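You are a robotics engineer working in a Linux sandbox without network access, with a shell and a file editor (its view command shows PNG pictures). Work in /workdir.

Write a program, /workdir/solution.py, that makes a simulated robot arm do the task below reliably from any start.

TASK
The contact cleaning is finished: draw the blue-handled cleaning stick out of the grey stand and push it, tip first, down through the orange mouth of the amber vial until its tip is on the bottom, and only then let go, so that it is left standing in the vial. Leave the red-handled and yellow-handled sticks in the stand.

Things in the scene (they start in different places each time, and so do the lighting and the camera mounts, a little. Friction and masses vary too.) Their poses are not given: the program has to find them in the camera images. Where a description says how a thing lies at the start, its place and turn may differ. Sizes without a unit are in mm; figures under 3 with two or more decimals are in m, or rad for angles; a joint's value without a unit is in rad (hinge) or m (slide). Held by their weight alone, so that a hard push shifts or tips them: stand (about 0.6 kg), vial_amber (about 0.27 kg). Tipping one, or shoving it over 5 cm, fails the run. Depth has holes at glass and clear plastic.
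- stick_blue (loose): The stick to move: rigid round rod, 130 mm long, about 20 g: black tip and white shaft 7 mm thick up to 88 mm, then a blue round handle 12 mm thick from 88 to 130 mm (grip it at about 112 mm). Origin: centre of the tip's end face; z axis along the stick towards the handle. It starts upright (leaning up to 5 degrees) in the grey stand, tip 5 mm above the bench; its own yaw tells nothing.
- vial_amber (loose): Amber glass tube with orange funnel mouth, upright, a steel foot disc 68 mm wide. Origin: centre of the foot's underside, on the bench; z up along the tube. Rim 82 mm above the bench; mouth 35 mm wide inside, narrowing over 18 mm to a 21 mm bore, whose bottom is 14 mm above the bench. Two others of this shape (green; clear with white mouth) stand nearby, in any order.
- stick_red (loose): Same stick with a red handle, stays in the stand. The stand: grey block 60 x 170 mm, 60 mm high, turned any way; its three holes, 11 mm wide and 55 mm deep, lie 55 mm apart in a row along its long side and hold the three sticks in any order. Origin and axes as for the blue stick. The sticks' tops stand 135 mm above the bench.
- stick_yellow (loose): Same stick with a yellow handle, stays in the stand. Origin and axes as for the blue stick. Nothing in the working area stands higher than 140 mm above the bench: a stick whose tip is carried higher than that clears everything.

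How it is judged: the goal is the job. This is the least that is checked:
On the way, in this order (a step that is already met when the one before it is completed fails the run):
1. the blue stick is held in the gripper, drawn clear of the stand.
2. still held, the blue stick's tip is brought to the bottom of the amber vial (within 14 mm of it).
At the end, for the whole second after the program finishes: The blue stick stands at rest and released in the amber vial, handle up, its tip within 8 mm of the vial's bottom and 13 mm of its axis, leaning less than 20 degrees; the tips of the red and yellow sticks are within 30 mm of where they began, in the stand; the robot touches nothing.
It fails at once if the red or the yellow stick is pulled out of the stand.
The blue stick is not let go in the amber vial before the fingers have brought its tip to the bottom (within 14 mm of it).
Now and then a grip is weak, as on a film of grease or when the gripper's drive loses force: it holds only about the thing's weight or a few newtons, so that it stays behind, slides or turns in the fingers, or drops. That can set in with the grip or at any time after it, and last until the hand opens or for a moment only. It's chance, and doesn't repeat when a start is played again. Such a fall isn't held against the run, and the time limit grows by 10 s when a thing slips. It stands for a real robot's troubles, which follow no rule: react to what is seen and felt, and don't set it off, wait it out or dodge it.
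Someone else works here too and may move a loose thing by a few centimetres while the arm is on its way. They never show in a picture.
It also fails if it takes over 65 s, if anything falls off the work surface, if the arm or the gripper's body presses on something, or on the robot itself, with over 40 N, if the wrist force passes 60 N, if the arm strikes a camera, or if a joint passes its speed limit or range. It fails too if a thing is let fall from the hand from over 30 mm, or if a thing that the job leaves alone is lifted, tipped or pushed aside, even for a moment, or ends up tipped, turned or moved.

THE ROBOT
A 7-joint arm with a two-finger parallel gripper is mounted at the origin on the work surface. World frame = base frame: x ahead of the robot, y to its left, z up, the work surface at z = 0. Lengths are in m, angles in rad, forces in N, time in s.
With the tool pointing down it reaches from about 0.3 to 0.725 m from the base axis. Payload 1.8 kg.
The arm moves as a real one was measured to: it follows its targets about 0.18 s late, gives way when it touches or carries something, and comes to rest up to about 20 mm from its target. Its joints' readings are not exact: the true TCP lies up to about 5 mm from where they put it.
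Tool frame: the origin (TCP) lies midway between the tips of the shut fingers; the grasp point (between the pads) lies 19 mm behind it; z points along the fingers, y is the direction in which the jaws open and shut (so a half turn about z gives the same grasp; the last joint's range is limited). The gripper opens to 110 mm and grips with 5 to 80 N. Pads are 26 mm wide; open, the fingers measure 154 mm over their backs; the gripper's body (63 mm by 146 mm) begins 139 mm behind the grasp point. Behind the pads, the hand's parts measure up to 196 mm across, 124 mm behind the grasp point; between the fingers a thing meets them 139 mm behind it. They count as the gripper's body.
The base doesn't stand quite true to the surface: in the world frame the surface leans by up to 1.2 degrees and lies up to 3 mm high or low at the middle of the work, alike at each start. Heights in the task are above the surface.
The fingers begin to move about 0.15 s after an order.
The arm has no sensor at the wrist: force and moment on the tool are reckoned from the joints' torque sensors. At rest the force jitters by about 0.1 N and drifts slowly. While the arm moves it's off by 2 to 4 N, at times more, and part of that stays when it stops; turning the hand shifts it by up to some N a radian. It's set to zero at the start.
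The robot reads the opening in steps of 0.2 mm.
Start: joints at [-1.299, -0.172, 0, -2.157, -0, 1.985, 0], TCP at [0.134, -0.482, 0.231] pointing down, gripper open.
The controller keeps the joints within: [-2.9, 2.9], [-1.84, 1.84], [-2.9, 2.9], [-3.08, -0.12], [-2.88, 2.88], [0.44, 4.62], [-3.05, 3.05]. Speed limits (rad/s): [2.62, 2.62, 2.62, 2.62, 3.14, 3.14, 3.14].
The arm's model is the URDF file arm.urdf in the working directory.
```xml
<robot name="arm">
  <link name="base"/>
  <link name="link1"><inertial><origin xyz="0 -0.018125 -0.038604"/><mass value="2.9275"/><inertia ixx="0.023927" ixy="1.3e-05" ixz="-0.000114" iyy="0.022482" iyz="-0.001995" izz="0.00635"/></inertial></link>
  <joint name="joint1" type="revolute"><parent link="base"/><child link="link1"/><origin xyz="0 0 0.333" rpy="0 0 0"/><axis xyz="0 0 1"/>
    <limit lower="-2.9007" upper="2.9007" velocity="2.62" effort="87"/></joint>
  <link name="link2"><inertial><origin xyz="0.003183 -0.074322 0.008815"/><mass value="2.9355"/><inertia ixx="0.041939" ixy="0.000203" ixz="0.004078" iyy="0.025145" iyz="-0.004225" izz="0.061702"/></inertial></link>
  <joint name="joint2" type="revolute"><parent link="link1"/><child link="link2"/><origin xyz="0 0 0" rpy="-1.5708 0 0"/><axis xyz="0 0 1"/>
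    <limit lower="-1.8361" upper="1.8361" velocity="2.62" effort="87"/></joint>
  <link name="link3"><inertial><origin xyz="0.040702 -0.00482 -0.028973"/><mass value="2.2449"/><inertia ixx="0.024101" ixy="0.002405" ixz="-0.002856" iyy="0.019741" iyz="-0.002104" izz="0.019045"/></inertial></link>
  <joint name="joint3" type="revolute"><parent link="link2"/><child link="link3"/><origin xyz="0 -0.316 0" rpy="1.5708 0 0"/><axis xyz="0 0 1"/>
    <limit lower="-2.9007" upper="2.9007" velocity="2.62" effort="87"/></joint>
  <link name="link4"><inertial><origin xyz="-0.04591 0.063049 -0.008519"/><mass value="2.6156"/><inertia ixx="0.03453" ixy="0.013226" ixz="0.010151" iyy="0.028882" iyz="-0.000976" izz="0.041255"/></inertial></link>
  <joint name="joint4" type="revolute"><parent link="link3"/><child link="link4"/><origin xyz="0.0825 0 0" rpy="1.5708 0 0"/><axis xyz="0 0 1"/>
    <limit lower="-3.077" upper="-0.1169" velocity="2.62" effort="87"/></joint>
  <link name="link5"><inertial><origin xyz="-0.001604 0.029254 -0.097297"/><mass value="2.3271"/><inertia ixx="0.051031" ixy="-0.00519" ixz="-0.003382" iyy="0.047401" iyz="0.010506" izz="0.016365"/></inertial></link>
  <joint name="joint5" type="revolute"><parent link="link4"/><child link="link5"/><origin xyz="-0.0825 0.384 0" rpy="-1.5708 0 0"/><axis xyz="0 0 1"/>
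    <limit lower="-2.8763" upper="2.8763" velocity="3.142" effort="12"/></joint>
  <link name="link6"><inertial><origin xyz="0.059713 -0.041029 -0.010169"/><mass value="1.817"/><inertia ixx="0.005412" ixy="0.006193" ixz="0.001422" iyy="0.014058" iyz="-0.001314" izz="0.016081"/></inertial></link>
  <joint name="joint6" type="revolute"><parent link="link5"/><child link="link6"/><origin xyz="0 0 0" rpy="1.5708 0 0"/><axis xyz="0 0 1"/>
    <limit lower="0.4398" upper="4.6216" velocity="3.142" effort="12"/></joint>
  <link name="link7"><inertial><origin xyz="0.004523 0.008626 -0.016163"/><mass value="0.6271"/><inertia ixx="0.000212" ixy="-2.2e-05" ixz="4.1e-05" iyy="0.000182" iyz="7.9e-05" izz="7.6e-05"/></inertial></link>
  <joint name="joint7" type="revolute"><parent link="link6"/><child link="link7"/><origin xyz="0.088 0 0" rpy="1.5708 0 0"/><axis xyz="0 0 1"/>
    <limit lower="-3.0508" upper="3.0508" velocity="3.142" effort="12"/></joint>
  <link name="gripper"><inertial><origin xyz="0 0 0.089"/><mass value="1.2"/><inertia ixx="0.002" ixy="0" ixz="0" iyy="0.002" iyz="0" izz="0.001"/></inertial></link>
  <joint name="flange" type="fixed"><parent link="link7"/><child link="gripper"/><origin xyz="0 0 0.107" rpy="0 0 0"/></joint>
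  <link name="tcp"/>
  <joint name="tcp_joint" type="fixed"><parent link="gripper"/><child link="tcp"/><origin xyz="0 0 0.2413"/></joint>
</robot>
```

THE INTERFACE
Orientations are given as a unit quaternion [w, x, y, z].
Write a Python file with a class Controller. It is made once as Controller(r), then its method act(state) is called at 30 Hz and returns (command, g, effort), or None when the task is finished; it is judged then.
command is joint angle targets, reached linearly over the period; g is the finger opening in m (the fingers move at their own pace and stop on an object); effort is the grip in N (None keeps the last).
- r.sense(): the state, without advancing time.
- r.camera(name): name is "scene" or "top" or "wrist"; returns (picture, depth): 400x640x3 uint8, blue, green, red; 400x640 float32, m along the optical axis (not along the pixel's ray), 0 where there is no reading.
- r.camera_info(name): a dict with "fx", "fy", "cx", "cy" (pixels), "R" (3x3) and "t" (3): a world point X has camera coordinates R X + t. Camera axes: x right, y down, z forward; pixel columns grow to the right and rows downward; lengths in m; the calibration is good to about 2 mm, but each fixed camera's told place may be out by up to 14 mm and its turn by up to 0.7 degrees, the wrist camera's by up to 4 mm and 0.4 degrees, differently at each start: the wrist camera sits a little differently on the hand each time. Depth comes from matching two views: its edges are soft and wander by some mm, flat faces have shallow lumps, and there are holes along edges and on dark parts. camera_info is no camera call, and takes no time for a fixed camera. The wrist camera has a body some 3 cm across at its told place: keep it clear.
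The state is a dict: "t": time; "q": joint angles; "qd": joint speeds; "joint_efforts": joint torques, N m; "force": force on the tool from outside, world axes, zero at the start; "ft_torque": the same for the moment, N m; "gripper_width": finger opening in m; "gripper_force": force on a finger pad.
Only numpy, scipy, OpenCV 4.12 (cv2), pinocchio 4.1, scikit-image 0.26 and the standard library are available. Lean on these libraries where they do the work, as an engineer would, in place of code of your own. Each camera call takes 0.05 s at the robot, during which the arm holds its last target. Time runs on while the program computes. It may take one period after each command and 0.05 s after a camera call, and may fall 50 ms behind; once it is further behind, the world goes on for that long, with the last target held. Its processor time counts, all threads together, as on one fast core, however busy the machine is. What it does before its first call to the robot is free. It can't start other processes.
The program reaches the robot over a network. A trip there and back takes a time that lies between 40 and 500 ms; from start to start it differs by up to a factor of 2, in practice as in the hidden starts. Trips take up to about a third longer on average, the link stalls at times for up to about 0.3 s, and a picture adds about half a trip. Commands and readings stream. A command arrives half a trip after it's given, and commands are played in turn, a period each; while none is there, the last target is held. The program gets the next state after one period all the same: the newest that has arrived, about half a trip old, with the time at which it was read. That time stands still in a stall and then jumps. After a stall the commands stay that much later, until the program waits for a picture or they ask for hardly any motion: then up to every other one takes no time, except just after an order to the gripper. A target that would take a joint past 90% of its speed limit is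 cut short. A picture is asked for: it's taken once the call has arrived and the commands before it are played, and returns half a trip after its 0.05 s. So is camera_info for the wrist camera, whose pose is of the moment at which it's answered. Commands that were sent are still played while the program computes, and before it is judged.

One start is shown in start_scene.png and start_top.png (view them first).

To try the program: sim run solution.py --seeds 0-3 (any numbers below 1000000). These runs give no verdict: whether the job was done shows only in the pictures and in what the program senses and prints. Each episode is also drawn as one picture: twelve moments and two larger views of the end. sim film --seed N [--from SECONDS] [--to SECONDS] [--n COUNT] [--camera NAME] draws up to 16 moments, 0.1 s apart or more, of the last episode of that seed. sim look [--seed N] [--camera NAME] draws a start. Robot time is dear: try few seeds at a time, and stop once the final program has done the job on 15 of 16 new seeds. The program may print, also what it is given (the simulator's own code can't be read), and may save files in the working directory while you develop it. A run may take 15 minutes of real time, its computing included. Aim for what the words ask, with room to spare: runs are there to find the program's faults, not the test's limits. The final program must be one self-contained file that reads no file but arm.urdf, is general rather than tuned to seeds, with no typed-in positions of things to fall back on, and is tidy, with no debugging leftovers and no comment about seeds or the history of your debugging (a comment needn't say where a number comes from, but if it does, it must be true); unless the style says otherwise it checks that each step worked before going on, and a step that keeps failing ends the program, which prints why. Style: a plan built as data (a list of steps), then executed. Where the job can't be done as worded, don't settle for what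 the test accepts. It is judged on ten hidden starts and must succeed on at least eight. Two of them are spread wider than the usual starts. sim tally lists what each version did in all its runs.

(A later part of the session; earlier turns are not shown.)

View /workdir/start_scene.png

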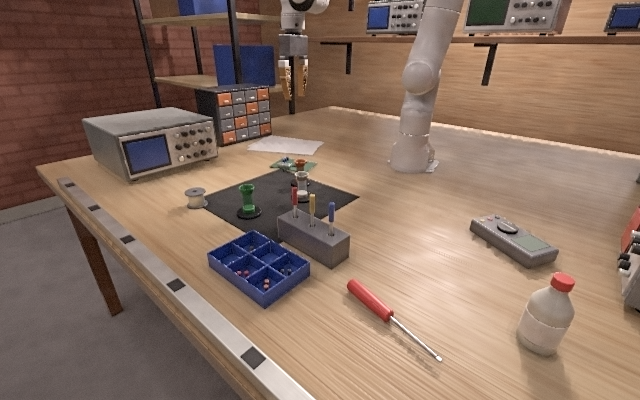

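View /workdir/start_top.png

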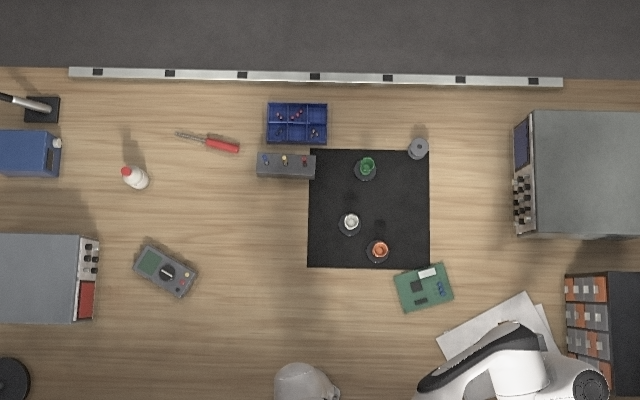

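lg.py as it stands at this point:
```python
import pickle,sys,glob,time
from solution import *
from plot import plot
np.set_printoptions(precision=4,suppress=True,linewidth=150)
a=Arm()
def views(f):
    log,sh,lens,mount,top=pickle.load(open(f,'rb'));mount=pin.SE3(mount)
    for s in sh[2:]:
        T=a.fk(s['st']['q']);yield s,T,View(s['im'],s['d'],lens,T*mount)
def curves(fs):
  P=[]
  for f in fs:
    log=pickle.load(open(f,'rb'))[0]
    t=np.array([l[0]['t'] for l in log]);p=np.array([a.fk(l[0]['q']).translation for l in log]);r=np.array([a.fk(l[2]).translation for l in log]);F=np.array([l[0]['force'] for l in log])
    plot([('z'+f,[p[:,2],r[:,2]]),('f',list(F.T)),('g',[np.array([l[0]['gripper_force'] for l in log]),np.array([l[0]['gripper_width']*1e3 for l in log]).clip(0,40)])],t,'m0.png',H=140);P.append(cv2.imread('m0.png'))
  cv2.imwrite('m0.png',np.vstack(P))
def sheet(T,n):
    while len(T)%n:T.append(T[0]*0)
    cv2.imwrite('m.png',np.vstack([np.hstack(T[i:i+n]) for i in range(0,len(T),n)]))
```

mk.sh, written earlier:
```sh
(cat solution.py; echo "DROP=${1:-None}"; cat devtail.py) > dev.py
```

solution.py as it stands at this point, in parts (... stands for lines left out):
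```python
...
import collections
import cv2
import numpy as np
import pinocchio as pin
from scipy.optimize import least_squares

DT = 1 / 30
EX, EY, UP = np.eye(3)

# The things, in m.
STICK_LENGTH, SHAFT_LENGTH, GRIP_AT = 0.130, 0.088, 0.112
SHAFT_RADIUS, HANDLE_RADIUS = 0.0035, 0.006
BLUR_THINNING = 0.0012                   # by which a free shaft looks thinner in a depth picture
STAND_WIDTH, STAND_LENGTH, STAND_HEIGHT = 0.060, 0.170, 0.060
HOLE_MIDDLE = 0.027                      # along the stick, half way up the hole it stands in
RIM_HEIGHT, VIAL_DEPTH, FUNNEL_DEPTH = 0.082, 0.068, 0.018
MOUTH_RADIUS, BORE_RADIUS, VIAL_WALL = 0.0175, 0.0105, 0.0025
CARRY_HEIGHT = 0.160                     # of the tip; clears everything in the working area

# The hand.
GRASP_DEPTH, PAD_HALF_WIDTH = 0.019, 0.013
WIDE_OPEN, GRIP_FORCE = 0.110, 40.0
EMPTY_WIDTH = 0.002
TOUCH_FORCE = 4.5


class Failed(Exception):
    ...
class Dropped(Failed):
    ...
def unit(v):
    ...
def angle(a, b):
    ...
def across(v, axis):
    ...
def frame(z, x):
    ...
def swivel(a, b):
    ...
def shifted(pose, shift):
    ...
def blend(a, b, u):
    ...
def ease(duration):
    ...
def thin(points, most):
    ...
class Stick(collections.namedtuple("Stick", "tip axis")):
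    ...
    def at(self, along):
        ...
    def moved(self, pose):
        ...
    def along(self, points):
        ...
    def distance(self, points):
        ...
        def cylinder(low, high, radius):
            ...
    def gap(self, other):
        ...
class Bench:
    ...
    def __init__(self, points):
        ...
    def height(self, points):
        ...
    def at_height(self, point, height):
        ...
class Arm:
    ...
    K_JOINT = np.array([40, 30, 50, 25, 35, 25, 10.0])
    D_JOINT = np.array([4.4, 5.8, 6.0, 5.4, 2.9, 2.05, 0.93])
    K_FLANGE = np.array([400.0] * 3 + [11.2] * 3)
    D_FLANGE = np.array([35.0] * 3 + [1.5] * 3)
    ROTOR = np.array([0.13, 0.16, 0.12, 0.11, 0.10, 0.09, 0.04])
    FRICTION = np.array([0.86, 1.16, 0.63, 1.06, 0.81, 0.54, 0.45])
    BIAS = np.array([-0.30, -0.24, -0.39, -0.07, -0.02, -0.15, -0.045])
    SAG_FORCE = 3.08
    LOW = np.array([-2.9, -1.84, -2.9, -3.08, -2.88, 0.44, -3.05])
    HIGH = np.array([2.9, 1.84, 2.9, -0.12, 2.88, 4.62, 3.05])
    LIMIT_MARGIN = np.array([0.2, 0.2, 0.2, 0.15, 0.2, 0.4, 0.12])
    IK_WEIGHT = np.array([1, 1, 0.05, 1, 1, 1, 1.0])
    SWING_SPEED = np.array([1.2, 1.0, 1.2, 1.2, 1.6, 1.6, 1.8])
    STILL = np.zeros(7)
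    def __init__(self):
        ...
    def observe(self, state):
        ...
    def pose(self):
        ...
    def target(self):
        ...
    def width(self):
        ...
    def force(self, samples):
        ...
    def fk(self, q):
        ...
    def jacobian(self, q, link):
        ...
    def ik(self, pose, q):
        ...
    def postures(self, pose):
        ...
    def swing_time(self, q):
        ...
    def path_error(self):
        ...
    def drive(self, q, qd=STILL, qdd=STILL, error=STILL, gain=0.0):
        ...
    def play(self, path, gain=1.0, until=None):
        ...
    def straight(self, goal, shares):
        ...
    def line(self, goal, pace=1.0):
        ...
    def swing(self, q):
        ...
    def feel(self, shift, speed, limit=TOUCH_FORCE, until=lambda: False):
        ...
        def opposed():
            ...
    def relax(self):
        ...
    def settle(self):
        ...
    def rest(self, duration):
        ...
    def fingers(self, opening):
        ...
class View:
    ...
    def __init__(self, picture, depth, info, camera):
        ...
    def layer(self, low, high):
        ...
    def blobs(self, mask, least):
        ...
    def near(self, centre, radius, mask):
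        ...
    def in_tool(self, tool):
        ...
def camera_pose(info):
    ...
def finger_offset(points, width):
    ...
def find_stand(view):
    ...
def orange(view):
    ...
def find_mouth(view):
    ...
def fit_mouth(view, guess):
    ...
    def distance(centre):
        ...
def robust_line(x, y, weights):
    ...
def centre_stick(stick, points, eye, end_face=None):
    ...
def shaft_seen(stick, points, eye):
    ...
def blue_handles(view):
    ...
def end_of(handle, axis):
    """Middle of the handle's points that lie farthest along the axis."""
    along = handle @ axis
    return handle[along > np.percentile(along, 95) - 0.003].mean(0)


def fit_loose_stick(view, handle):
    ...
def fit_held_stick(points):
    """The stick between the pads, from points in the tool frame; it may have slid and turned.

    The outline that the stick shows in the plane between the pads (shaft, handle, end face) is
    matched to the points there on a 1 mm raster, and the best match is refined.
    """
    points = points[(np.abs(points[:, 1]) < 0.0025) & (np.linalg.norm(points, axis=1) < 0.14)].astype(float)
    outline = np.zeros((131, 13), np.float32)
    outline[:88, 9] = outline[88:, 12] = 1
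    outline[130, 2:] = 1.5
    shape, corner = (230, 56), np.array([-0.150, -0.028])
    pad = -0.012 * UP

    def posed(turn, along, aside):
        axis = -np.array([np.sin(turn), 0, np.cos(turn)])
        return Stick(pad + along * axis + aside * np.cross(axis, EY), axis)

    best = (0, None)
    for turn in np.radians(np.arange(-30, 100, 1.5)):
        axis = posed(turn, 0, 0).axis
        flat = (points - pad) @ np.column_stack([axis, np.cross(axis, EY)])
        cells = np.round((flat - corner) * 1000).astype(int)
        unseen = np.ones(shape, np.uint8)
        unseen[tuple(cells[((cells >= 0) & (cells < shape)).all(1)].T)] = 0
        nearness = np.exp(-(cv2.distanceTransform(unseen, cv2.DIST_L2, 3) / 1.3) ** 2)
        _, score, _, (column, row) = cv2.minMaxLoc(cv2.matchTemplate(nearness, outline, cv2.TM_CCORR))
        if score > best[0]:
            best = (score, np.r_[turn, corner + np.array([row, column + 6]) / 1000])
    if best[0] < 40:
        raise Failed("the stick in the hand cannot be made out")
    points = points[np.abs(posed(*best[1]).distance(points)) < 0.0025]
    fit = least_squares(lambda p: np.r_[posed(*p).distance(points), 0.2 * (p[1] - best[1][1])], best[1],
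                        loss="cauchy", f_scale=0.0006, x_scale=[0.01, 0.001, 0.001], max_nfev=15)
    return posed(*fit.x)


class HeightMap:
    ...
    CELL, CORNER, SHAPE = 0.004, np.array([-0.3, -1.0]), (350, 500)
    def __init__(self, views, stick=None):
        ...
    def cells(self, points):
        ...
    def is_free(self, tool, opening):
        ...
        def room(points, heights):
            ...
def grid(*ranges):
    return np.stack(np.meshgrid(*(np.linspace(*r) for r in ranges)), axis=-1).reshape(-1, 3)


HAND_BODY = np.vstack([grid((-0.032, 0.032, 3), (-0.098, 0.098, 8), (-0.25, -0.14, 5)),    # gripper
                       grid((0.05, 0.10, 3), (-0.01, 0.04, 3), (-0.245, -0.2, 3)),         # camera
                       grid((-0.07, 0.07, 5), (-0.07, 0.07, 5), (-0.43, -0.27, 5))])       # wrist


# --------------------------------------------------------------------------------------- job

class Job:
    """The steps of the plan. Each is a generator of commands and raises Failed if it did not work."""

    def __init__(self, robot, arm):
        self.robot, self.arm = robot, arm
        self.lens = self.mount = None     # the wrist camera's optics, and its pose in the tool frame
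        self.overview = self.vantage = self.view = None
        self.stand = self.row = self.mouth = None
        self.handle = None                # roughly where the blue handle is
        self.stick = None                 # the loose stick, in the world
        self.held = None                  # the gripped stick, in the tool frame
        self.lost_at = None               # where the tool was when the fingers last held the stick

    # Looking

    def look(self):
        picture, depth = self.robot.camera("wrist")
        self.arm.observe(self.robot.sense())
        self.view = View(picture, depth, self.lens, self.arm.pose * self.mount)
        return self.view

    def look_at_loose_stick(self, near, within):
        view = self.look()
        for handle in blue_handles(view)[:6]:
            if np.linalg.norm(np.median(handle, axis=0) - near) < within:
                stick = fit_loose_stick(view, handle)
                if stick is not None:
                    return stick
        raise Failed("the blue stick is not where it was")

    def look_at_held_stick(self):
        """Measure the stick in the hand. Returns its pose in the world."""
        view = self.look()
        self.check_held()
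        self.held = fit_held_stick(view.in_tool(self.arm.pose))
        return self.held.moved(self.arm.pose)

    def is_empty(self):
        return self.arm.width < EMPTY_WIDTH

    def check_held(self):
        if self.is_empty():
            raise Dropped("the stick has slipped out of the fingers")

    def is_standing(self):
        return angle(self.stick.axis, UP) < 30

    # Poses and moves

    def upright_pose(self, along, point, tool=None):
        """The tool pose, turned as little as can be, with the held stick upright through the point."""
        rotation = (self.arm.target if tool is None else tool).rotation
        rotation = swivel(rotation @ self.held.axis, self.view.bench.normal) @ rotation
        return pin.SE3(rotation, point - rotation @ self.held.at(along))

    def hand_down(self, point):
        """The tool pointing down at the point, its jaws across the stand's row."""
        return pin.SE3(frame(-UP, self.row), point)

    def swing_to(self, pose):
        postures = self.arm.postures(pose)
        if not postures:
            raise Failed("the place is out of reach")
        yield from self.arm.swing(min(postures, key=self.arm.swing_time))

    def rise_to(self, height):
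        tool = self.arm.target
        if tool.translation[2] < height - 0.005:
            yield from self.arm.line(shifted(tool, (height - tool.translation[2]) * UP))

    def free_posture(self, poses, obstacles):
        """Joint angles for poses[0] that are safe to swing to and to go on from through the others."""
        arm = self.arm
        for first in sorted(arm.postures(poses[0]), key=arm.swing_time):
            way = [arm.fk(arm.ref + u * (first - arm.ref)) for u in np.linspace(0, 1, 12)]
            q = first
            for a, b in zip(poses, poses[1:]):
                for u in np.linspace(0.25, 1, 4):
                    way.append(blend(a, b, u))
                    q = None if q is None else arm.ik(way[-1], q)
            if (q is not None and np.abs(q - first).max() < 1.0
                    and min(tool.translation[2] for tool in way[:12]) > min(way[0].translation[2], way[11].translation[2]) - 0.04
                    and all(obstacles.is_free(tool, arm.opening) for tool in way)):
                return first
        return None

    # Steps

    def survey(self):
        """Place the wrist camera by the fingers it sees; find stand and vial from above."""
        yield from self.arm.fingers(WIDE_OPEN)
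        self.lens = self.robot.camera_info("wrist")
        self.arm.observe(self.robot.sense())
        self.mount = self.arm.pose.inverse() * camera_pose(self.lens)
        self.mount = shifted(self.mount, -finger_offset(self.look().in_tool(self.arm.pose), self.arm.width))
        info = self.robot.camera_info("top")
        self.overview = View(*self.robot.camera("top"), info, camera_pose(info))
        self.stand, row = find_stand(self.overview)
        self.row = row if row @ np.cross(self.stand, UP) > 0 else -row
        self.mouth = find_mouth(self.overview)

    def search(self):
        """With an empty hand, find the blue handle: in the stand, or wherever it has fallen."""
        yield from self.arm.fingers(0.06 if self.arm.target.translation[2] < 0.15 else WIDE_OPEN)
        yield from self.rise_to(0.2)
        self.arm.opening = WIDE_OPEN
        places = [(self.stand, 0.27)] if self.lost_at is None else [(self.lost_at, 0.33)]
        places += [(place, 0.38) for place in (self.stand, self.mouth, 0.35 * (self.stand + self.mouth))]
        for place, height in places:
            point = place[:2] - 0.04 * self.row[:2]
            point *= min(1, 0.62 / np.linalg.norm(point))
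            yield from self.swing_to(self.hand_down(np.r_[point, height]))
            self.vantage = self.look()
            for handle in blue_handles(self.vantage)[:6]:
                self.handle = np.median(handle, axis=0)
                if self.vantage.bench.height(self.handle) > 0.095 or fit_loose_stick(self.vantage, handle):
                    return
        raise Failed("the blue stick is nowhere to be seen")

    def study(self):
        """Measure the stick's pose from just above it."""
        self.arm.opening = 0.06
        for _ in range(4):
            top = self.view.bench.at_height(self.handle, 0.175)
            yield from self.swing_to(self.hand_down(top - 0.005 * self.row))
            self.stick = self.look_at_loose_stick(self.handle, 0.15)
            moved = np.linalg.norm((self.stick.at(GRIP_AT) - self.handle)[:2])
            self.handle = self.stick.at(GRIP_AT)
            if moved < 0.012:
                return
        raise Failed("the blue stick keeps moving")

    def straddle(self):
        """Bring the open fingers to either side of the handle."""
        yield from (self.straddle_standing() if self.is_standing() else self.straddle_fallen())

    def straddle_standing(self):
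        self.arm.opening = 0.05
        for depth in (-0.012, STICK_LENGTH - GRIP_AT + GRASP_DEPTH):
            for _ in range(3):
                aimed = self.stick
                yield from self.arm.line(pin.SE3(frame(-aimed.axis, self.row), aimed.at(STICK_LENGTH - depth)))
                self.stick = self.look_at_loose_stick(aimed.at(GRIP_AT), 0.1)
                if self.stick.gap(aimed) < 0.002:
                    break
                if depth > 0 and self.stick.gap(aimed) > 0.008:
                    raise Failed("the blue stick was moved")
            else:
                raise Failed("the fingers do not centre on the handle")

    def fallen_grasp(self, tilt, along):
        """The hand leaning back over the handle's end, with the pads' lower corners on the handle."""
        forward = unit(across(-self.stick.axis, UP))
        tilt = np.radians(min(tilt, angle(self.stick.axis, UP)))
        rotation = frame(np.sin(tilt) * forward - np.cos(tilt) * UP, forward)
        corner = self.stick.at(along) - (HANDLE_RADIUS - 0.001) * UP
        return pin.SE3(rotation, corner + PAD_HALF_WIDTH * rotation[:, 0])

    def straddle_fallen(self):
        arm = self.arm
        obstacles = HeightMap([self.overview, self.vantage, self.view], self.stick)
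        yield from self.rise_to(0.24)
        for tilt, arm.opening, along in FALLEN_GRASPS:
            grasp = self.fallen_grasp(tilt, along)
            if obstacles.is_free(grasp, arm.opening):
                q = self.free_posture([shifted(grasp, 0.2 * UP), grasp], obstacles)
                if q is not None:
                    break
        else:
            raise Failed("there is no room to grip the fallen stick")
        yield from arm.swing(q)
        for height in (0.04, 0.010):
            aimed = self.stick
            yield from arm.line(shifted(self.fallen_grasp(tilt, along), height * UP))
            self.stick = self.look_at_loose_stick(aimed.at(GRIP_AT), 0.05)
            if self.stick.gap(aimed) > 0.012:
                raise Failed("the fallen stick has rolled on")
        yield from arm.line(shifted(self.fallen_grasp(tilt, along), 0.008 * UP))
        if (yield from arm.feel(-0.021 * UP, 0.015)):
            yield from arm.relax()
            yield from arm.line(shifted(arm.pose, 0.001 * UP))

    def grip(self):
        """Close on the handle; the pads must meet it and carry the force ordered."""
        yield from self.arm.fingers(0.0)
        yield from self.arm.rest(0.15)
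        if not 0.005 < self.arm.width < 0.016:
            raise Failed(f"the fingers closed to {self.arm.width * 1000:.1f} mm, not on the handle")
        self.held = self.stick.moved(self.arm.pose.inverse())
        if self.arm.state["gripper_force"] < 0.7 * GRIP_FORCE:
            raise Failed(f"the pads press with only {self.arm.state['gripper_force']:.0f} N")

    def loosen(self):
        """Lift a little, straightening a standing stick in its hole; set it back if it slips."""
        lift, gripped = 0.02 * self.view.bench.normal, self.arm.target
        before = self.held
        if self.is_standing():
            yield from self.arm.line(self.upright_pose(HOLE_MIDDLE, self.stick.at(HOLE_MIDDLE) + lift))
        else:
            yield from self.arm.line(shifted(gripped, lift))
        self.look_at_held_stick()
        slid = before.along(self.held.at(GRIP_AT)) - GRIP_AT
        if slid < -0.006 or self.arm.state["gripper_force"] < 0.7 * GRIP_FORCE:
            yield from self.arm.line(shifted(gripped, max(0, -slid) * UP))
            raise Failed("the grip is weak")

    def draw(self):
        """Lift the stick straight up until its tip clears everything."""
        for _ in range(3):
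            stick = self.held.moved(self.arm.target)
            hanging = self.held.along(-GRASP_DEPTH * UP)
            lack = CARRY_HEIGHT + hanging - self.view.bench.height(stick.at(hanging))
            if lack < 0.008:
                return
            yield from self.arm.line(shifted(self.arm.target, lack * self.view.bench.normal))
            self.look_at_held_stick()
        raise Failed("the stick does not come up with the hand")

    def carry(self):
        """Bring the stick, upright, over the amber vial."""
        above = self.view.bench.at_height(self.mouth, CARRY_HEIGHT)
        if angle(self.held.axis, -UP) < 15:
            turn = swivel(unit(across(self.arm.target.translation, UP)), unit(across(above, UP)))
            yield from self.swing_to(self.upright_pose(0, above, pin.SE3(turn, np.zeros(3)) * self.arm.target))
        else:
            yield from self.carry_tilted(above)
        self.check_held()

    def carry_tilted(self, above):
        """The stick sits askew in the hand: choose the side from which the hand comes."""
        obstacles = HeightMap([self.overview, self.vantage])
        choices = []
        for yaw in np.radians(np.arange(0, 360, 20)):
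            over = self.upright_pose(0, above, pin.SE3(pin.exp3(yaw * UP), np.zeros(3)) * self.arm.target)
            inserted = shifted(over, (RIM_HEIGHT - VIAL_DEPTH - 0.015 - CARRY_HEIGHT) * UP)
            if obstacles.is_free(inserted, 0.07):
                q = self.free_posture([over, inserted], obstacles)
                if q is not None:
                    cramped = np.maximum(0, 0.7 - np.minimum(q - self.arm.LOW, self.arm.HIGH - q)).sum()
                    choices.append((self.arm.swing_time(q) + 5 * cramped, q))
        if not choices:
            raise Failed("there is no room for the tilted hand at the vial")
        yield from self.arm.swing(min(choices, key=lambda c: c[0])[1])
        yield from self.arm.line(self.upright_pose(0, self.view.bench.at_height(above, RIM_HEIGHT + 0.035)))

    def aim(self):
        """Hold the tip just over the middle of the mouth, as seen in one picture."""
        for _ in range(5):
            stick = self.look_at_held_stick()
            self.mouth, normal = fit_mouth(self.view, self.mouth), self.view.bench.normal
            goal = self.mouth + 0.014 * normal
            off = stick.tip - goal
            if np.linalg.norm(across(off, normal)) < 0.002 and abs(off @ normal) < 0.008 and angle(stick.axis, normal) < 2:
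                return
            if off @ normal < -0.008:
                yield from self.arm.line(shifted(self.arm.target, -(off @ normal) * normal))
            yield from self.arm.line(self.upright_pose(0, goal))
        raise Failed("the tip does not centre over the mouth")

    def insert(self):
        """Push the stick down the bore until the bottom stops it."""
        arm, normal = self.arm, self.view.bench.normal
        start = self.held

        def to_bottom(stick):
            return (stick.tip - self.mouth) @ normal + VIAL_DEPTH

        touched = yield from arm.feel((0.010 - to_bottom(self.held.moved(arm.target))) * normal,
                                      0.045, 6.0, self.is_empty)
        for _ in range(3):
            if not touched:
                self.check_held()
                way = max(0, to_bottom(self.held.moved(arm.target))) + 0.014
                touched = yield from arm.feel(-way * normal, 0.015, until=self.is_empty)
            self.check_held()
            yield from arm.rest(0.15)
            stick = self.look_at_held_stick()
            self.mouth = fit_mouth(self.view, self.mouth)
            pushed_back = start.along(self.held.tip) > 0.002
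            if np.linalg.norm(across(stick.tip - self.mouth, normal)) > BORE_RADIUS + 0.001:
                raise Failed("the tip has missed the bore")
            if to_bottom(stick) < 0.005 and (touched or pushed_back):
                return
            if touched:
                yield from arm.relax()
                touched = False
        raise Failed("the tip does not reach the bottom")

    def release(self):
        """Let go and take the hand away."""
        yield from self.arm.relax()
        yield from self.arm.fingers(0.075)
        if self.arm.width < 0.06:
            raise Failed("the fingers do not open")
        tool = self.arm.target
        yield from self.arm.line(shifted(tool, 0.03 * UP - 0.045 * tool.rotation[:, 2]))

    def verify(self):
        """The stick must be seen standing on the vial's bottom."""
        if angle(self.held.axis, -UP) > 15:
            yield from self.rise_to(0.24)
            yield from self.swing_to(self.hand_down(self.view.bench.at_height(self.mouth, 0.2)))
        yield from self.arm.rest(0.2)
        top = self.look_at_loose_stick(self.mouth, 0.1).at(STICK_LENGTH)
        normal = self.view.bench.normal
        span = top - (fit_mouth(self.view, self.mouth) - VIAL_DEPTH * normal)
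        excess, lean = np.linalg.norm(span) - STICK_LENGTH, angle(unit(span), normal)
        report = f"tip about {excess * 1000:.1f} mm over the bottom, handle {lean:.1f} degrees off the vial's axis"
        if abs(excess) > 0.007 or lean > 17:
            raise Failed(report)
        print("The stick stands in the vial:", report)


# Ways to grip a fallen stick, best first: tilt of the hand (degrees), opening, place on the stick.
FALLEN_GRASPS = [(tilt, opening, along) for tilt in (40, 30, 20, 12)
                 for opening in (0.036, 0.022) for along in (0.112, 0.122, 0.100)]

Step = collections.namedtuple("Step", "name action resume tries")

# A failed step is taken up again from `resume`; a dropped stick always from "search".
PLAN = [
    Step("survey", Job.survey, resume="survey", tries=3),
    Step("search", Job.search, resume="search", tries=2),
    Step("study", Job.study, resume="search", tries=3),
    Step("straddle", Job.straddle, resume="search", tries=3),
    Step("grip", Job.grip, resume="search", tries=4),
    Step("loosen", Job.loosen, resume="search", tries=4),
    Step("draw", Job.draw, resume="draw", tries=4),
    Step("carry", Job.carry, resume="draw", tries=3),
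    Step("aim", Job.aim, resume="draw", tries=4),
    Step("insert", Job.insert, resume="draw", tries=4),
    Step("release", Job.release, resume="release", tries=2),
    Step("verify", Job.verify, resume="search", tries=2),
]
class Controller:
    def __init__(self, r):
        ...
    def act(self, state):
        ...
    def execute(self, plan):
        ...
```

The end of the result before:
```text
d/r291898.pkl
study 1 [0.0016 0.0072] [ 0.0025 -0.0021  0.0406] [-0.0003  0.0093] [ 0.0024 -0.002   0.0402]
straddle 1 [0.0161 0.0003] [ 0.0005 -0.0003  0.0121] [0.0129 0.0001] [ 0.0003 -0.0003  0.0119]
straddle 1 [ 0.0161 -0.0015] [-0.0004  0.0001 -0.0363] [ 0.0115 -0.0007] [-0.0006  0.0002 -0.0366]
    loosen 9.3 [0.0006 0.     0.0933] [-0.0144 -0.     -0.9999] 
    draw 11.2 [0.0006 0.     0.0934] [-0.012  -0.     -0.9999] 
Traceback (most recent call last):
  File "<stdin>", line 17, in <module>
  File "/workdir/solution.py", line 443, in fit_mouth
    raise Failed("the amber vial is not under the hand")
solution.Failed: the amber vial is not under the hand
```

```bash
cd /workdir; python3 - <<'E'
from lg import *
import solution
for f in glob.glob('d/r*.pkl'):
  print(f)
  for s,P,v in views(f):
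    if s['tag'] in('study','straddle','verify'):
        hs=[h for h in blue_handles(v) if np.median(h[:,2])>.1];h=hs[0];o=[]
        for cap in(.003,.0015):
            def end_of(handle,axis):
                al=handle@axis;return handle[al>np.percentile(al,80)-cap].mean(0)
            solution.end_of=end_of
            k=fit_loose_stick(v,h);o+=[(P.rotation.T@(k.axis-v.bench.normal))[:2],P.actInv(k.at(.13))]
        print(s['tag'],len(hs),*o)
    if s['st']['gripper_force']>1:
        k=fit_held_stick(v.in_tool(P));o=''
        if s['tag'] in('aim','insert'):
            m=fit_mouth(v,np.r_[P.translation[:2],.08]);o=P.rotation.T@(k.moved(P).tip-m)
        print('   ',s['tag'],round(s['st']['t'],1),k.tip,k.axis,o)
E
```

```text
d/r291898.pkl
study 1 [0.0016 0.0072] [ 0.0025 -0.0021  0.0406] [-0.0003  0.0093] [ 0.0024 -0.002   0.0402]
straddle 1 [0.0161 0.0003] [ 0.0005 -0.0003  0.0121] [0.0129 0.0001] [ 0.0003 -0.0003  0.0119]
straddle 1 [ 0.0161 -0.0015] [-0.0004  0.0001 -0.0363] [ 0.0115 -0.0007] [-0.0006  0.0002 -0.0366]
    loosen 9.3 [0.0006 0.     0.0933] [-0.0144 -0.     -0.9999] 
    draw 11.2 [0.0006 0.     0.0934] [-0.012  -0.     -0.9999] 
    aim 12.7 [0.0009 0.     0.0932] [-0.0184 -0.     -0.9998] [-0.0056 -0.0138 -0.0782]
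    aim 14.2 [0.0009 0.     0.0932] [-0.0191 -0.     -0.9998] [-0.0012  0.0008 -0.0141]
    insert 18.4 [0.001  0.     0.0614] [ 0.001 -0.    -1.   ] [0.0002 0.0002 0.0414]
    insert 20.0 [0.0022 0.     0.089 ] [-0.0311 -0.     -0.9995] [-0.001  -0.0021  0.0692]
verify 1 [ 0.006  -0.0057] [-0.0014 -0.0011  0.0343] [ 0.0057 -0.0069] [-0.0015 -0.0011  0.034 ]
d/r116890.pkl
study 1 [ 0.0015 -0.0036] [ 0.0049 -0.0023  0.0417] [-0.0003 -0.0041] [ 0.0049 -0.0023  0.0414]
straddle 1 [ 0.019  -0.0069] [ 0.0002 -0.0003  0.0128] [ 0.0187 -0.0083] [ 0.0002 -0.0004  0.0126]
straddle 1 [0.0161 0.0092] [ 0.0001 -0.0005 -0.036 ] [0.0129 0.0089] [-0.     -0.0005 -0.0363]
    loosen 10.5 [0.002  0.     0.0934] [-0.0264 -0.     -0.9997] 
    draw 12.3 [0.0013 0.     0.0934] [-0.0183 -0.     -0.9998] 
    aim 14.2 [0.0014 0.     0.0935] [-0.0218 -0.     -0.9998] [-0.0015 -0.0184 -0.0767]
    aim 16.0 [0.0013 0.     0.0934] [-0.0187 -0.     -0.9998] [-0.0029  0.0007 -0.0138]
    insert 17.4 [0.001  0.     0.0935] [-0.0165 -0.     -0.9999] [ 0.0073 -0.0007  0.0276]
    insert 21.4 [0.002  0.     0.0933] [-0.0244 -0.     -0.9997] [ 0.0099 -0.0017  0.0695]
verify 1 [0.0191 0.0136] [-0.0014  0.003   0.0381] [0.0167 0.0127] [-0.0015  0.0029  0.0377]
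study 1 [ 0.0119 -0.0039] [ 0.0077 -0.0014  0.0335] [ 0.0093 -0.0062] [ 0.0075 -0.0015  0.0332]
straddle 1 [ 0.0184 -0.0115] [-0.     -0.0011  0.0126] [ 0.0167 -0.0123] [-0.0001 -0.0012  0.0123]
study 1 [0.0054 0.002 ] [ 0.0043 -0.0049  0.0337] [ 0.0027 -0.0004] [ 0.0041 -0.005   0.0334]
straddle 1 [ 0.0021 -0.0088] [-0.0003 -0.      0.0127] [-0.0008 -0.0094] [-0.0005 -0.0001  0.0124]
study 1 [0.0049 0.0061] [ 0.0046 -0.0021  0.0337] [0.0029 0.004 ] [ 0.0045 -0.0022  0.0334]
straddle 1 [-0.0021 -0.0061] [-0.     -0.0008  0.0125] [-0.0033 -0.0067] [-0.0001 -0.0008  0.0122]
d/r043540.pkl
study 1 [0.0152 0.003 ] [ 0.005  -0.0011  0.0413] [0.0119 0.0039] [ 0.0049 -0.001   0.041 ]
straddle 1 [0.0243 0.    ] [ 0.0003 -0.0004  0.0126] [0.0256 0.0008] [ 0.0003 -0.0003  0.0125]
straddle 1 [ 0.0218 -0.008 ] [ 0.0004 -0.0007 -0.0363] [ 0.0205 -0.0089] [ 0.0003 -0.0008 -0.0364]
    loosen 9.2 [0.0021 0.     0.0935] [-0.0276 -0.     -0.9996] 
    draw 11.1 [0.0021 0.     0.0935] [-0.0266 -0.     -0.9996] 
    aim 13.4 [0.0016 0.     0.0937] [-0.021  -0.     -0.9998] [-0.0196 -0.0168 -0.0781]
    aim 14.9 [0.0022 0.     0.0936] [-0.0259 -0.     -0.9997] [-0.0011  0.0006 -0.0145]
    insert 15.9 [0.0025 0.     0.0934] [-0.03   -0.     -0.9995] [-0.0204 -0.0096  0.0024]
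    draw 17.5 [0.0017 0.     0.0934] [-0.0228 -0.     -0.9997] 
    aim 19.0 [0.0018 0.     0.0936] [-0.0243 -0.     -0.9997] [-0.0045  0.0001 -0.0781]
    aim 20.5 [0.002  0.     0.0936] [-0.0264 -0.     -0.9997] [-0.0012  0.     -0.0142]
    insert 24.0 [0.0025 0.     0.0935] [-0.0328 -0.     -0.9995] [ 0.0044 -0.0006  0.0689]
verify 1 [-0.0102  0.0058] [-0.0004  0.0012  0.0381] [-0.0095  0.0041] [-0.0004  0.0011  0.038 ]
d/r659382.pkl
study 1 [ 0.0096 -0.0011] [ 0.0056 -0.0023  0.0404] [ 0.0102 -0.0045] [ 0.0056 -0.0024  0.0401]
straddle 1 [0.008  0.0066] [ 0.0004 -0.0003  0.0127] [0.0067 0.007 ] [ 0.0004 -0.0002  0.0124]
straddle 2 [0.0106 0.0052] [ 0.     -0.0001 -0.0365] [0.0095 0.0027] [-0.     -0.0002 -0.0367]
    loosen 9.4 [0.0002 0.     0.0933] [-0.0051 -0.     -1.    ] 
    draw 11.2 [-0.0002  0.      0.0975] [-0.0031 -0.     -1.    ] 
    aim 14.4 [-0.0001  0.      0.0974] [-0.0015 -0.     -1.    ] [-0.0036 -0.014  -0.0763]
    aim 15.9 [0.0003 0.     0.0975] [-0.0057 -0.     -1.    ] [-0.0016  0.0002 -0.0144]
    insert 19.6 [0.0004 0.     0.0973] [-0.0048 -0.     -1.    ] [ 0.0005 -0.0028  0.0688]
verify 1 [0.0103 0.0004] [0.0003 0.0016 0.0429] [ 0.0087 -0.0009] [0.0002 0.0015 0.0427]
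study 1 [ 0.0185 -0.0028] [ 0.0073 -0.0023  0.032 ] [ 0.016  -0.0022] [ 0.0072 -0.0022  0.0317]
straddle 1 [0.0142 0.0051] [-0.      0.      0.0126] [0.0122 0.005 ] [-0.0002  0.      0.0122]
straddle 1 [ 0.0118 -0.0013] [-0.0005 -0.001  -0.0369] [ 0.0097 -0.0013] [-0.0007 -0.001  -0.0371]
study 1 [ 0.0164 -0.0003] [ 0.0069 -0.0023  0.0322] [ 0.0147 -0.002 ] [ 0.0069 -0.0024  0.0319]
straddle 1 [0.0048 0.0091] [0.0005 0.0007 0.0125] [0.002  0.0092] [0.0004 0.0007 0.0123]
straddle 1 [ 0.005  -0.0016] [-0.     -0.0008 -0.0365] [ 0.0028 -0.0017] [-0.0002 -0.0008 -0.0368]
    loosen 38.2 [-0.0006  0.      0.0929] [ 0.0009 -0.     -1.    ] 
    draw 39.9 [-0.0006  0.      0.0954] [-0.0007 -0.     -1.    ] 
    aim 41.4 [-0.0006  0.      0.095 ] [-0.0004 -0.     -1.    ] [-0.0038 -0.0005 -0.0781]
    aim 42.9 [-0.0004  0.      0.0953] [-0.0014 -0.     -1.    ] [-0.0014 -0.001  -0.0133]
    insert 46.6 [-0.0012  0.      0.0953] [ 0.0048 -0.     -1.    ] [-0.0031 -0.0022  0.0692]
verify 1 [0.0244 0.0073] [0.0001 0.0025 0.0401] [0.0207 0.0077] [-0.0001  0.0025  0.0398]
```

```bash
cd /workdir; python3 - <<'E'
s=open('solution.py').read()
s=s.replace('''        unseen = np.ones(shape, np.uint8)
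        unseen[tuple(cells[((cells >= 0) & (cells < shape)).all(1)].T)] = 0
        nearness = np.exp(-(cv2.distanceTransform(unseen, cv2.DIST_L2, 3) / 1.3) ** 2)
        _, score, _, (column, row) = cv2.minMaxLoc(cv2.matchTemplate(nearness, outline, cv2.TM_CCORR))
''','''        counts = np.zeros(shape, np.float32)
        np.add.at(counts, tuple(cells[((cells >= 0) & (cells < shape)).all(1)].T), 1)
        density = cv2.GaussianBlur(counts, (5, 5), 0.7)
        _, score, _, (column, row) = cv2.minMaxLoc(cv2.matchTemplate(density ** 0.7, outline, cv2.TM_CCORR))
''')
s=s.replace("    outline[130, 2:] = 1.5\n","    outline[130, 2:] = 2\n    outline[92:127, 2:9] = -0.2          # nothing can be seen inside the handle\n")
s=s.replace("return handle[along > np.percentile(along, 95) - 0.003].mean(0)","return handle[along > np.percentile(along, 92) - 0.002].mean(0)")
s=s.replace("BLUR_THINNING = 0.0012 ","BLUR_THINNING = 0.0015 ")
open('solution.py','w').write(s)
E
cat > marg.py <<'E'
from lg import *
import solution
orig=cv2.matchTemplate;R=[]
def mt(*a):
    r=orig(*a);R.append(r.max(1));return r
cv2.matchTemplate=mt
for f in sys.argv[1:]:
  for s,P,v in views(f):
    if s['st']['gripper_force']>1 and s['st']['gripper_width']>.002:
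        R.clear()
        try:k=fit_held_stick(v.in_tool(P))
        except Failed: k=Stick(0*UP,UP)
        r=np.max(R,0);i=r.argmax();far=np.abs(np.arange(len(r))-i)>7
        print(f,s['tag'],round(s['st']['t'],1),k.tip,k.axis,r[i].round(),r[far].max().round())
E
python3 marg.py d/r*.pkl
```

```text
d/r043540.pkl loosen 9.2 [0.0021 0.     0.0935] [-0.0276 -0.     -0.9996] 216.0 144.0
d/r043540.pkl draw 11.1 [0.0021 0.     0.0935] [-0.0265 -0.     -0.9996] 228.0 148.0
d/r043540.pkl aim 13.4 [0.0016 0.     0.0937] [-0.021  -0.     -0.9998] 231.0 147.0
d/r043540.pkl aim 14.9 [0.0022 0.     0.0936] [-0.026  -0.     -0.9997] 225.0 139.0
d/r043540.pkl insert 15.9 [0.0025 0.     0.0934] [-0.03   -0.     -0.9995] 218.0 141.0
d/r043540.pkl draw 17.5 [0.0017 0.     0.0934] [-0.0228 -0.     -0.9997] 225.0 149.0
d/r043540.pkl aim 19.0 [0.0018 0.     0.0936] [-0.0243 -0.     -0.9997] 234.0 151.0
d/r043540.pkl aim 20.5 [0.002  0.     0.0936] [-0.0264 -0.     -0.9997] 226.0 153.0
d/r043540.pkl insert 24.0 [0.0025 0.     0.0936] [-0.0328 -0.     -0.9995] 205.0 136.0
d/r116890.pkl loosen 10.5 [0.002  0.     0.0934] [-0.0264 -0.     -0.9997] 182.0 131.0
d/r116890.pkl draw 12.3 [0.0013 0.     0.0934] [-0.0183 -0.     -0.9998] 206.0 142.0
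d/r116890.pkl aim 14.2 [0.0014 0.     0.0935] [-0.0218 -0.     -0.9998] 206.0 152.0
d/r116890.pkl aim 16.0 [0.0013 0.     0.0934] [-0.0187 -0.     -0.9998] 208.0 149.0
d/r116890.pkl insert 17.4 [0.001  0.     0.0935] [-0.0165 -0.     -0.9999] 223.0 156.0
d/r116890.pkl insert 21.4 [0.0017 0.     0.0933] [-0.0214 -0.     -0.9998] 175.0 116.0
d/r291898.pkl loosen 9.3 [0.0006 0.     0.0933] [-0.0144 -0.     -0.9999] 216.0 140.0
d/r291898.pkl draw 11.2 [0.0006 0.     0.0934] [-0.012  -0.     -0.9999] 231.0 149.0
d/r291898.pkl aim 12.7 [0.0009 0.     0.0932] [-0.0184 -0.     -0.9998] 226.0 142.0
d/r291898.pkl aim 14.2 [0.0009 0.     0.0932] [-0.0191 -0.     -0.9998] 242.0 156.0
d/r291898.pkl insert 18.4 [0.0026 0.     0.0891] [-0.0343 -0.     -0.9994] 184.0 130.0
d/r291898.pkl insert 20.0 [0.0022 0.     0.089 ] [-0.0311 -0.     -0.9995] 190.0 122.0
d/r659382.pkl loosen 9.4 [0.0002 0.     0.0933] [-0.0051 -0.     -1.    ] 194.0 131.0
d/r659382.pkl draw 11.2 [-0.0002  0.      0.0976] [-0.0029 -0.     -1.    ] 152.0 111.0
d/r659382.pkl aim 14.4 [-0.0001  0.      0.0974] [-0.0015 -0.     -1.    ] 159.0 118.0
d/r659382.pkl aim 15.9 [0.0003 0.     0.0975] [-0.0057 -0.     -1.    ] 162.0 120.0
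d/r659382.pkl insert 19.6 [0.0004 0.     0.0974] [-0.0048 -0.     -1.    ] 142.0 105.0
d/r659382.pkl loosen 38.2 [-0.0006  0.      0.0929] [ 0.0009 -0.     -1.    ] 179.0 123.0
d/r659382.pkl draw 39.9 [-0.0006  0.      0.0954] [-0.0008 -0.     -1.    ] 156.0 109.0
d/r659382.pkl aim 41.4 [-0.0006  0.      0.0953] [-0.0006 -0.     -1.    ] 162.0 107.0
d/r659382.pkl aim 42.9 [-0.0004  0.      0.0953] [-0.0014 -0.     -1.    ] 170.0 121.0
d/r659382.pkl insert 46.6 [-0.0012  0.      0.0953] [ 0.0048 -0.     -1.    ] 153.0 109.0
```

```bash
cd /workdir; python3 - <<'E'
s=open('solution.py').read()
a=s.index('    def aim(self)');b=s.index('    def release')
s=s[:a]+'''    def sight_tip(self):
        """The tip's distance from the vial's axis and its height over the rim, from one picture."""
        tip = self.look_at_held_stick().tip
        self.mouth, normal = fit_mouth(self.view, self.mouth), self.view.bench.normal
        return np.linalg.norm(across(tip - self.mouth, normal)), (tip - self.mouth) @ normal

    def aim(self):
        """Hold the tip just over the middle of the mouth."""
        for _ in range(5):
            aside, height = self.sight_tip()
            normal = self.view.bench.normal
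            lean = angle(self.arm.pose.rotation @ self.held.axis, normal)
            if aside < 0.003 and abs(height - AIM_HEIGHT) < 0.006 and lean < 2:
                return
            if height < AIM_HEIGHT - 0.006:
                yield from self.arm.line(shifted(self.arm.target, (AIM_HEIGHT - height) * normal))
            yield from self.arm.line(self.upright_pose(0, self.mouth + AIM_HEIGHT * normal))
        raise Failed("the tip does not centre over the mouth")

    def enter(self):
        """Dip the tip into the mouth and make sure that the vial is still around it."""
        inside = self.mouth - ENTRY_DEPTH * self.view.bench.normal
        way = inside - self.held.moved(self.arm.target).tip
        if (yield from self.arm.feel(way, 0.025, until=self.is_empty)):
            yield from self.arm.relax()
        aside, height = self.sight_tip()
        if aside > 0.006 or height > 0:
            raise Failed(f"the tip is {aside * 1000:.0f} mm off the middle of the mouth")
        if aside > 0.002:
            yield from self.arm.line(self.upright_pose(0, self.mouth + height * self.view.bench.normal))

    def insert(self):
        """Push the stick down the bore until the bottom stops it, or pushes it back in the fingers."""
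        arm, normal, start = self.arm, self.view.bench.normal, self.held

        def way_left():
            return max(0, (self.held.moved(arm.target).tip - self.mouth) @ normal + VIAL_DEPTH)

        touched = yield from arm.feel(-max(0.001, way_left() - 0.010) * normal, 0.04, 6.0, self.is_empty)
        for _ in range(3):
            if not touched:
                self.check_held()
                touched = yield from arm.feel(-(way_left() + 0.014) * normal, 0.015, until=self.is_empty)
            self.check_held()
            yield from arm.rest(0.15)
            aside, height = self.sight_tip()
            down = height + VIAL_DEPTH < 0.005
            if aside > (0.013 if down else 0.005):
                raise Failed(f"the tip is {aside * 1000:.0f} mm off the vial's axis")
            if down and (touched or start.along(self.held.tip) > 0.002):
                return
            yield from arm.relax()
            touched = False
        raise Failed("the tip does not reach the bottom")

'''+s[b:]
s=s.replace('''    Step("insert"''','''    Step("enter", Job.enter, resume="aim", tries=4),
    Step("insert"''')
s=s.replace("clears everything in the working area\n","clears everything in the working area\nAIM_HEIGHT, ENTRY_DEPTH = 0.014, 0.004   # of the tip, over and under the rim\n")
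open('solution.py','w').write(s)
E
sed -i "s/'aim','insert'/'aim','enter','insert'/" devtail.py
sh mk.sh "('carry',22,8,.03)"; sim run dev.py --seeds 8-10
```

```text
seed 8: ran (30.33 s, 0.38 s of it while the program computed)
  peaks (forces smoothed over 0.04 s; joint_speed as a share of its limit): {'wrist_N': 6.41, 'joint_speed': 0.47}
  printed:
    0.3 survey w=110.2 gf=0 None m [ 0.6217 -0.2616  0.0924] F [ 0. -0. -0.]
    4.6 search w=109.9 gf=0 None m [ 0.6217 -0.2616  0.0924] F [ 0.3  2.4 -0.7]
    6.1 study w=60.0 gf=0 (array([0.5525, 0.2666, 0.0097]), array([-0.0124, -0.0019,  0.9999])) m [ 0.6217 -0.2616  0.0924] F [-0.5  1.  -0.5]
    8.7 straddle w=50.0 gf=0 (array([0.5544, 0.2682, 0.0094]), array([-0.0213, -0.0157,  0.9997])) m [ 0.6217 -0.2616  0.0924] F [-0.4  1.8 -0.2]
    9.3 grip w=8.9 gf=40 (array([ 0.0007, -0.0019,  0.0939]), array([-0.0062,  0.0116, -0.9999])) m [ 0.6217 -0.2616  0.0924] F [ 0.1  1.9 -0.3]
    10.4 loosen w=8.9 gf=40 (array([0.0007, 0.    , 0.0936]), array([-0.0146, -0.    , -0.9999])) m [ 0.6217 -0.2616  0.0924] F [-2.1  1.8 -0.8]
    12.3 draw w=8.9 gf=40 (array([0.0013, 0.    , 0.0937]), array([-0.0181, -0.    , -0.9998])) m [ 0.6217 -0.2616  0.0924] F [-0.9  0.9 -0.9]
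    14.0 s, carry failed: the stick has slipped out of the fingers
    16.3 search w=109.9 gf=0 (array([0.5544, 0.2682, 0.0094]), array([-0.0213, -0.0157,  0.9997])) m [ 0.6217 -0.2616  0.0924] F [ 0.4  1.8 -0.4]
    17.8 study w=60.0 gf=0 (array([ 0.6186, -0.2788,  0.0077]), array([-0.3436, -0.9391, -0.0033])) m [ 0.6217 -0.2616  0.0924] F [-1.   2.6  0. ]
    19.1 s, straddle failed: there is no room to grip the fallen stick
    21.2 search w=109.9 gf=0 (array([ 0.6186, -0.2788,  0.0077]), array([-0.3436, -0.9391, -0.0033])) m [ 0.6217 -0.2616  0.0924] F [-0.8  1.5  0.2]
    22.7 study w=60.0 gf=0 (array([ 0.6184, -0.2785,  0.0076]), array([-0.3397, -0.9405, -0.0012])) m [ 0.6217 -0.2616  0.0924] F [-0.3  3.  -0.7]
    24.0 s, straddle failed: there is no room to grip the fallen stick
    26.1 search w=109.9 gf=0 (array([ 0.6184, -0.2785,  0.0076]), array([-0.3397, -0.9405, -0.0012])) m [ 0.6217 -0.2616  0.0924] F [-0.7  1.5 -0.6]
    27.6 study w=60.0 gf=0 (array([ 0.6192, -0.279 ,  0.0076]), array([-0.3516, -0.9362, -0.0004])) m [ 0.6217 -0.2616  0.0924] F [-0.1  3.1 -0.1]
    28.9 s, straddle failed: there is no room to grip the fallen stick
    Giving up: straddle failed 3 times.
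    d/r116890.pkl
seed 9: ran (29.92 s, 0.13 s of it while the program computed)
  peaks (forces smoothed over 0.04 s; joint_speed as a share of its limit): {'wrist_N': 3.35, 'joint_speed': 0.5}
  printed:
    0.2 survey w=110.2 gf=0 None m [ 0.6034 -0.3775  0.0853] F [-0.1 -0.2  0. ]
    3.5 search w=109.9 gf=0 None m [ 0.6034 -0.3775  0.0853] F [ 0.5  0.  -2. ]
    4.9 study w=60.0 gf=0 (array([0.4755, 0.1876, 0.0071]), array([-0.0182, -0.0095,  0.9998])) m [ 0.6034 -0.3775  0.0853] F [-0.  -0.7  0.5]
    7.5 straddle w=50.0 gf=0 (array([0.4751, 0.1882, 0.0068]), array([-0.0058, -0.0152,  0.9999])) m [ 0.6034 -0.3775  0.0853] F [-0.4 -0.9 -1.3]
    8.0 grip w=8.9 gf=40 (array([0.0008, 0.0004, 0.0936]), array([-0.0041, -0.0083, -1.    ])) m [ 0.6034 -0.3775  0.0853] F [-0.3 -0.7 -1.1]
    9.2 loosen w=8.9 gf=40 (array([0.0012, 0.    , 0.0935]), array([-0.0205, -0.    , -0.9998])) m [ 0.6034 -0.3775  0.0853] F [ 0.5  0.2 -1.8]
    11.1 draw w=10.0 gf=6 (array([0.0012, 0.    , 0.0935]), array([-0.0197, -0.    , -0.9998])) m [ 0.6034 -0.3775  0.0853] F [-0.4 -0.2 -1.4]
    13.4 s, carry failed: the stick has slipped out of the fingers
    21.3 s, search failed: the blue stick is nowhere to be seen
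    28.6 s, search failed: the blue stick is nowhere to be seen
    Giving up: search failed 2 times.
    d/r043540.pkl
seed 10: ran (38.79 s, 0.37 s of it while the program computed)
  peaks (forces smoothed over 0.04 s; joint_speed as a share of its limit): {'wrist_N': 2.73, 'joint_speed': 0.52}
  printed:
    0.2 survey w=110.2 gf=0 None m [ 0.4243 -0.0776  0.079 ] F [0. 0. 0.]
    3.4 search w=109.9 gf=0 None m [ 0.4243 -0.0776  0.079 ] F [-0.3  0.3  0.7]
    4.8 study w=60.0 gf=0 (array([0.649 , 0.2244, 0.0087]), array([-0.0407, -0.0285,  0.9988])) m [ 0.4243 -0.0776  0.079 ] F [-0.9 -0.1 -0.1]
    7.3 straddle w=50.0 gf=0 (array([0.6474, 0.2214, 0.0084]), array([-0.0198, -0.0003,  0.9998])) m [ 0.4243 -0.0776  0.079 ] F [ 0.1  0.6 -0.1]
    7.9 grip w=8.9 gf=40 (array([ 0.0009, -0.001 ,  0.0934]), array([-0.0065,  0.0052, -1.    ])) m [ 0.4243 -0.0776  0.079 ] F [-0.2  0.6  0.5]
    9.0 loosen w=8.9 gf=40 (array([0.    , 0.    , 0.0932]), array([-0.0075, -0.    , -1.    ])) m [ 0.4243 -0.0776  0.079 ] F [-1.1  0.6  0.6]
    10.7 draw w=8.9 gf=40 (array([-0.0002,  0.    ,  0.0931]), array([-0.0057, -0.    , -1.    ])) m [ 0.4243 -0.0776  0.079 ] F [-0.5  1.8 -1.1]
    12.5 s, carry failed: the stick has slipped out of the fingers
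    18.0 search w=109.9 gf=0 (array([0.6474, 0.2214, 0.0084]), array([-0.0198, -0.0003,  0.9998])) m [ 0.4243 -0.0776  0.079 ] F [-0.2  0.9 -0.9]
    19.4 study w=60.0 gf=0 (array([ 0.3936, -0.2838, -0.0014]), array([0.1384, 0.99  , 0.0267])) m [ 0.4243 -0.0776  0.079 ] F [-0.   0.8  0.7]
    20.8 s, straddle failed: there is no room to grip the fallen stick
    26.0 search w=109.9 gf=0 (array([ 0.3936, -0.2838, -0.0014]), array([0.1384, 0.99  , 0.0267])) m [ 0.4243 -0.0776  0.079 ] F [ 0.6  0.6 -0.4]
    27.5 study w=60.0 gf=0 (array([ 0.3935, -0.2844, -0.0015]), array([0.1386, 0.9899, 0.0281])) m [ 0.4243 -0.0776  0.079 ] F [0.4 0.7 0.8]
    28.8 s, straddle failed: there is no room to grip the fallen stick
    34.6 search w=109.9 gf=0 (array([ 0.3935, -0.2844, -0.0015]), array([0.1386, 0.9899, 0.0281])) m [ 0.4243 -0.0776  0.079 ] F [ 0.7 -0.9  1. ]
    36.0 study w=60.0 gf=0 (array([ 0.3933, -0.2841, -0.0017]), array([0.1412, 0.9895, 0.031 ])) m [ 0.4243 -0.0776  0.079 ] F [0.6 1.  0.6]
    37.4 s, straddle failed: there is no room to grip the fallen stick
    Giving up: straddle failed 3 times.
    d/r922885.pkl
seed 8 drawn, picture: /workdir/pics/film_13_8.png
seed 9 drawn, picture: /workdir/pics/film_13_9.png
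seed 10 drawn, picture: /workdir/pics/film_13_10.png
3 run
```

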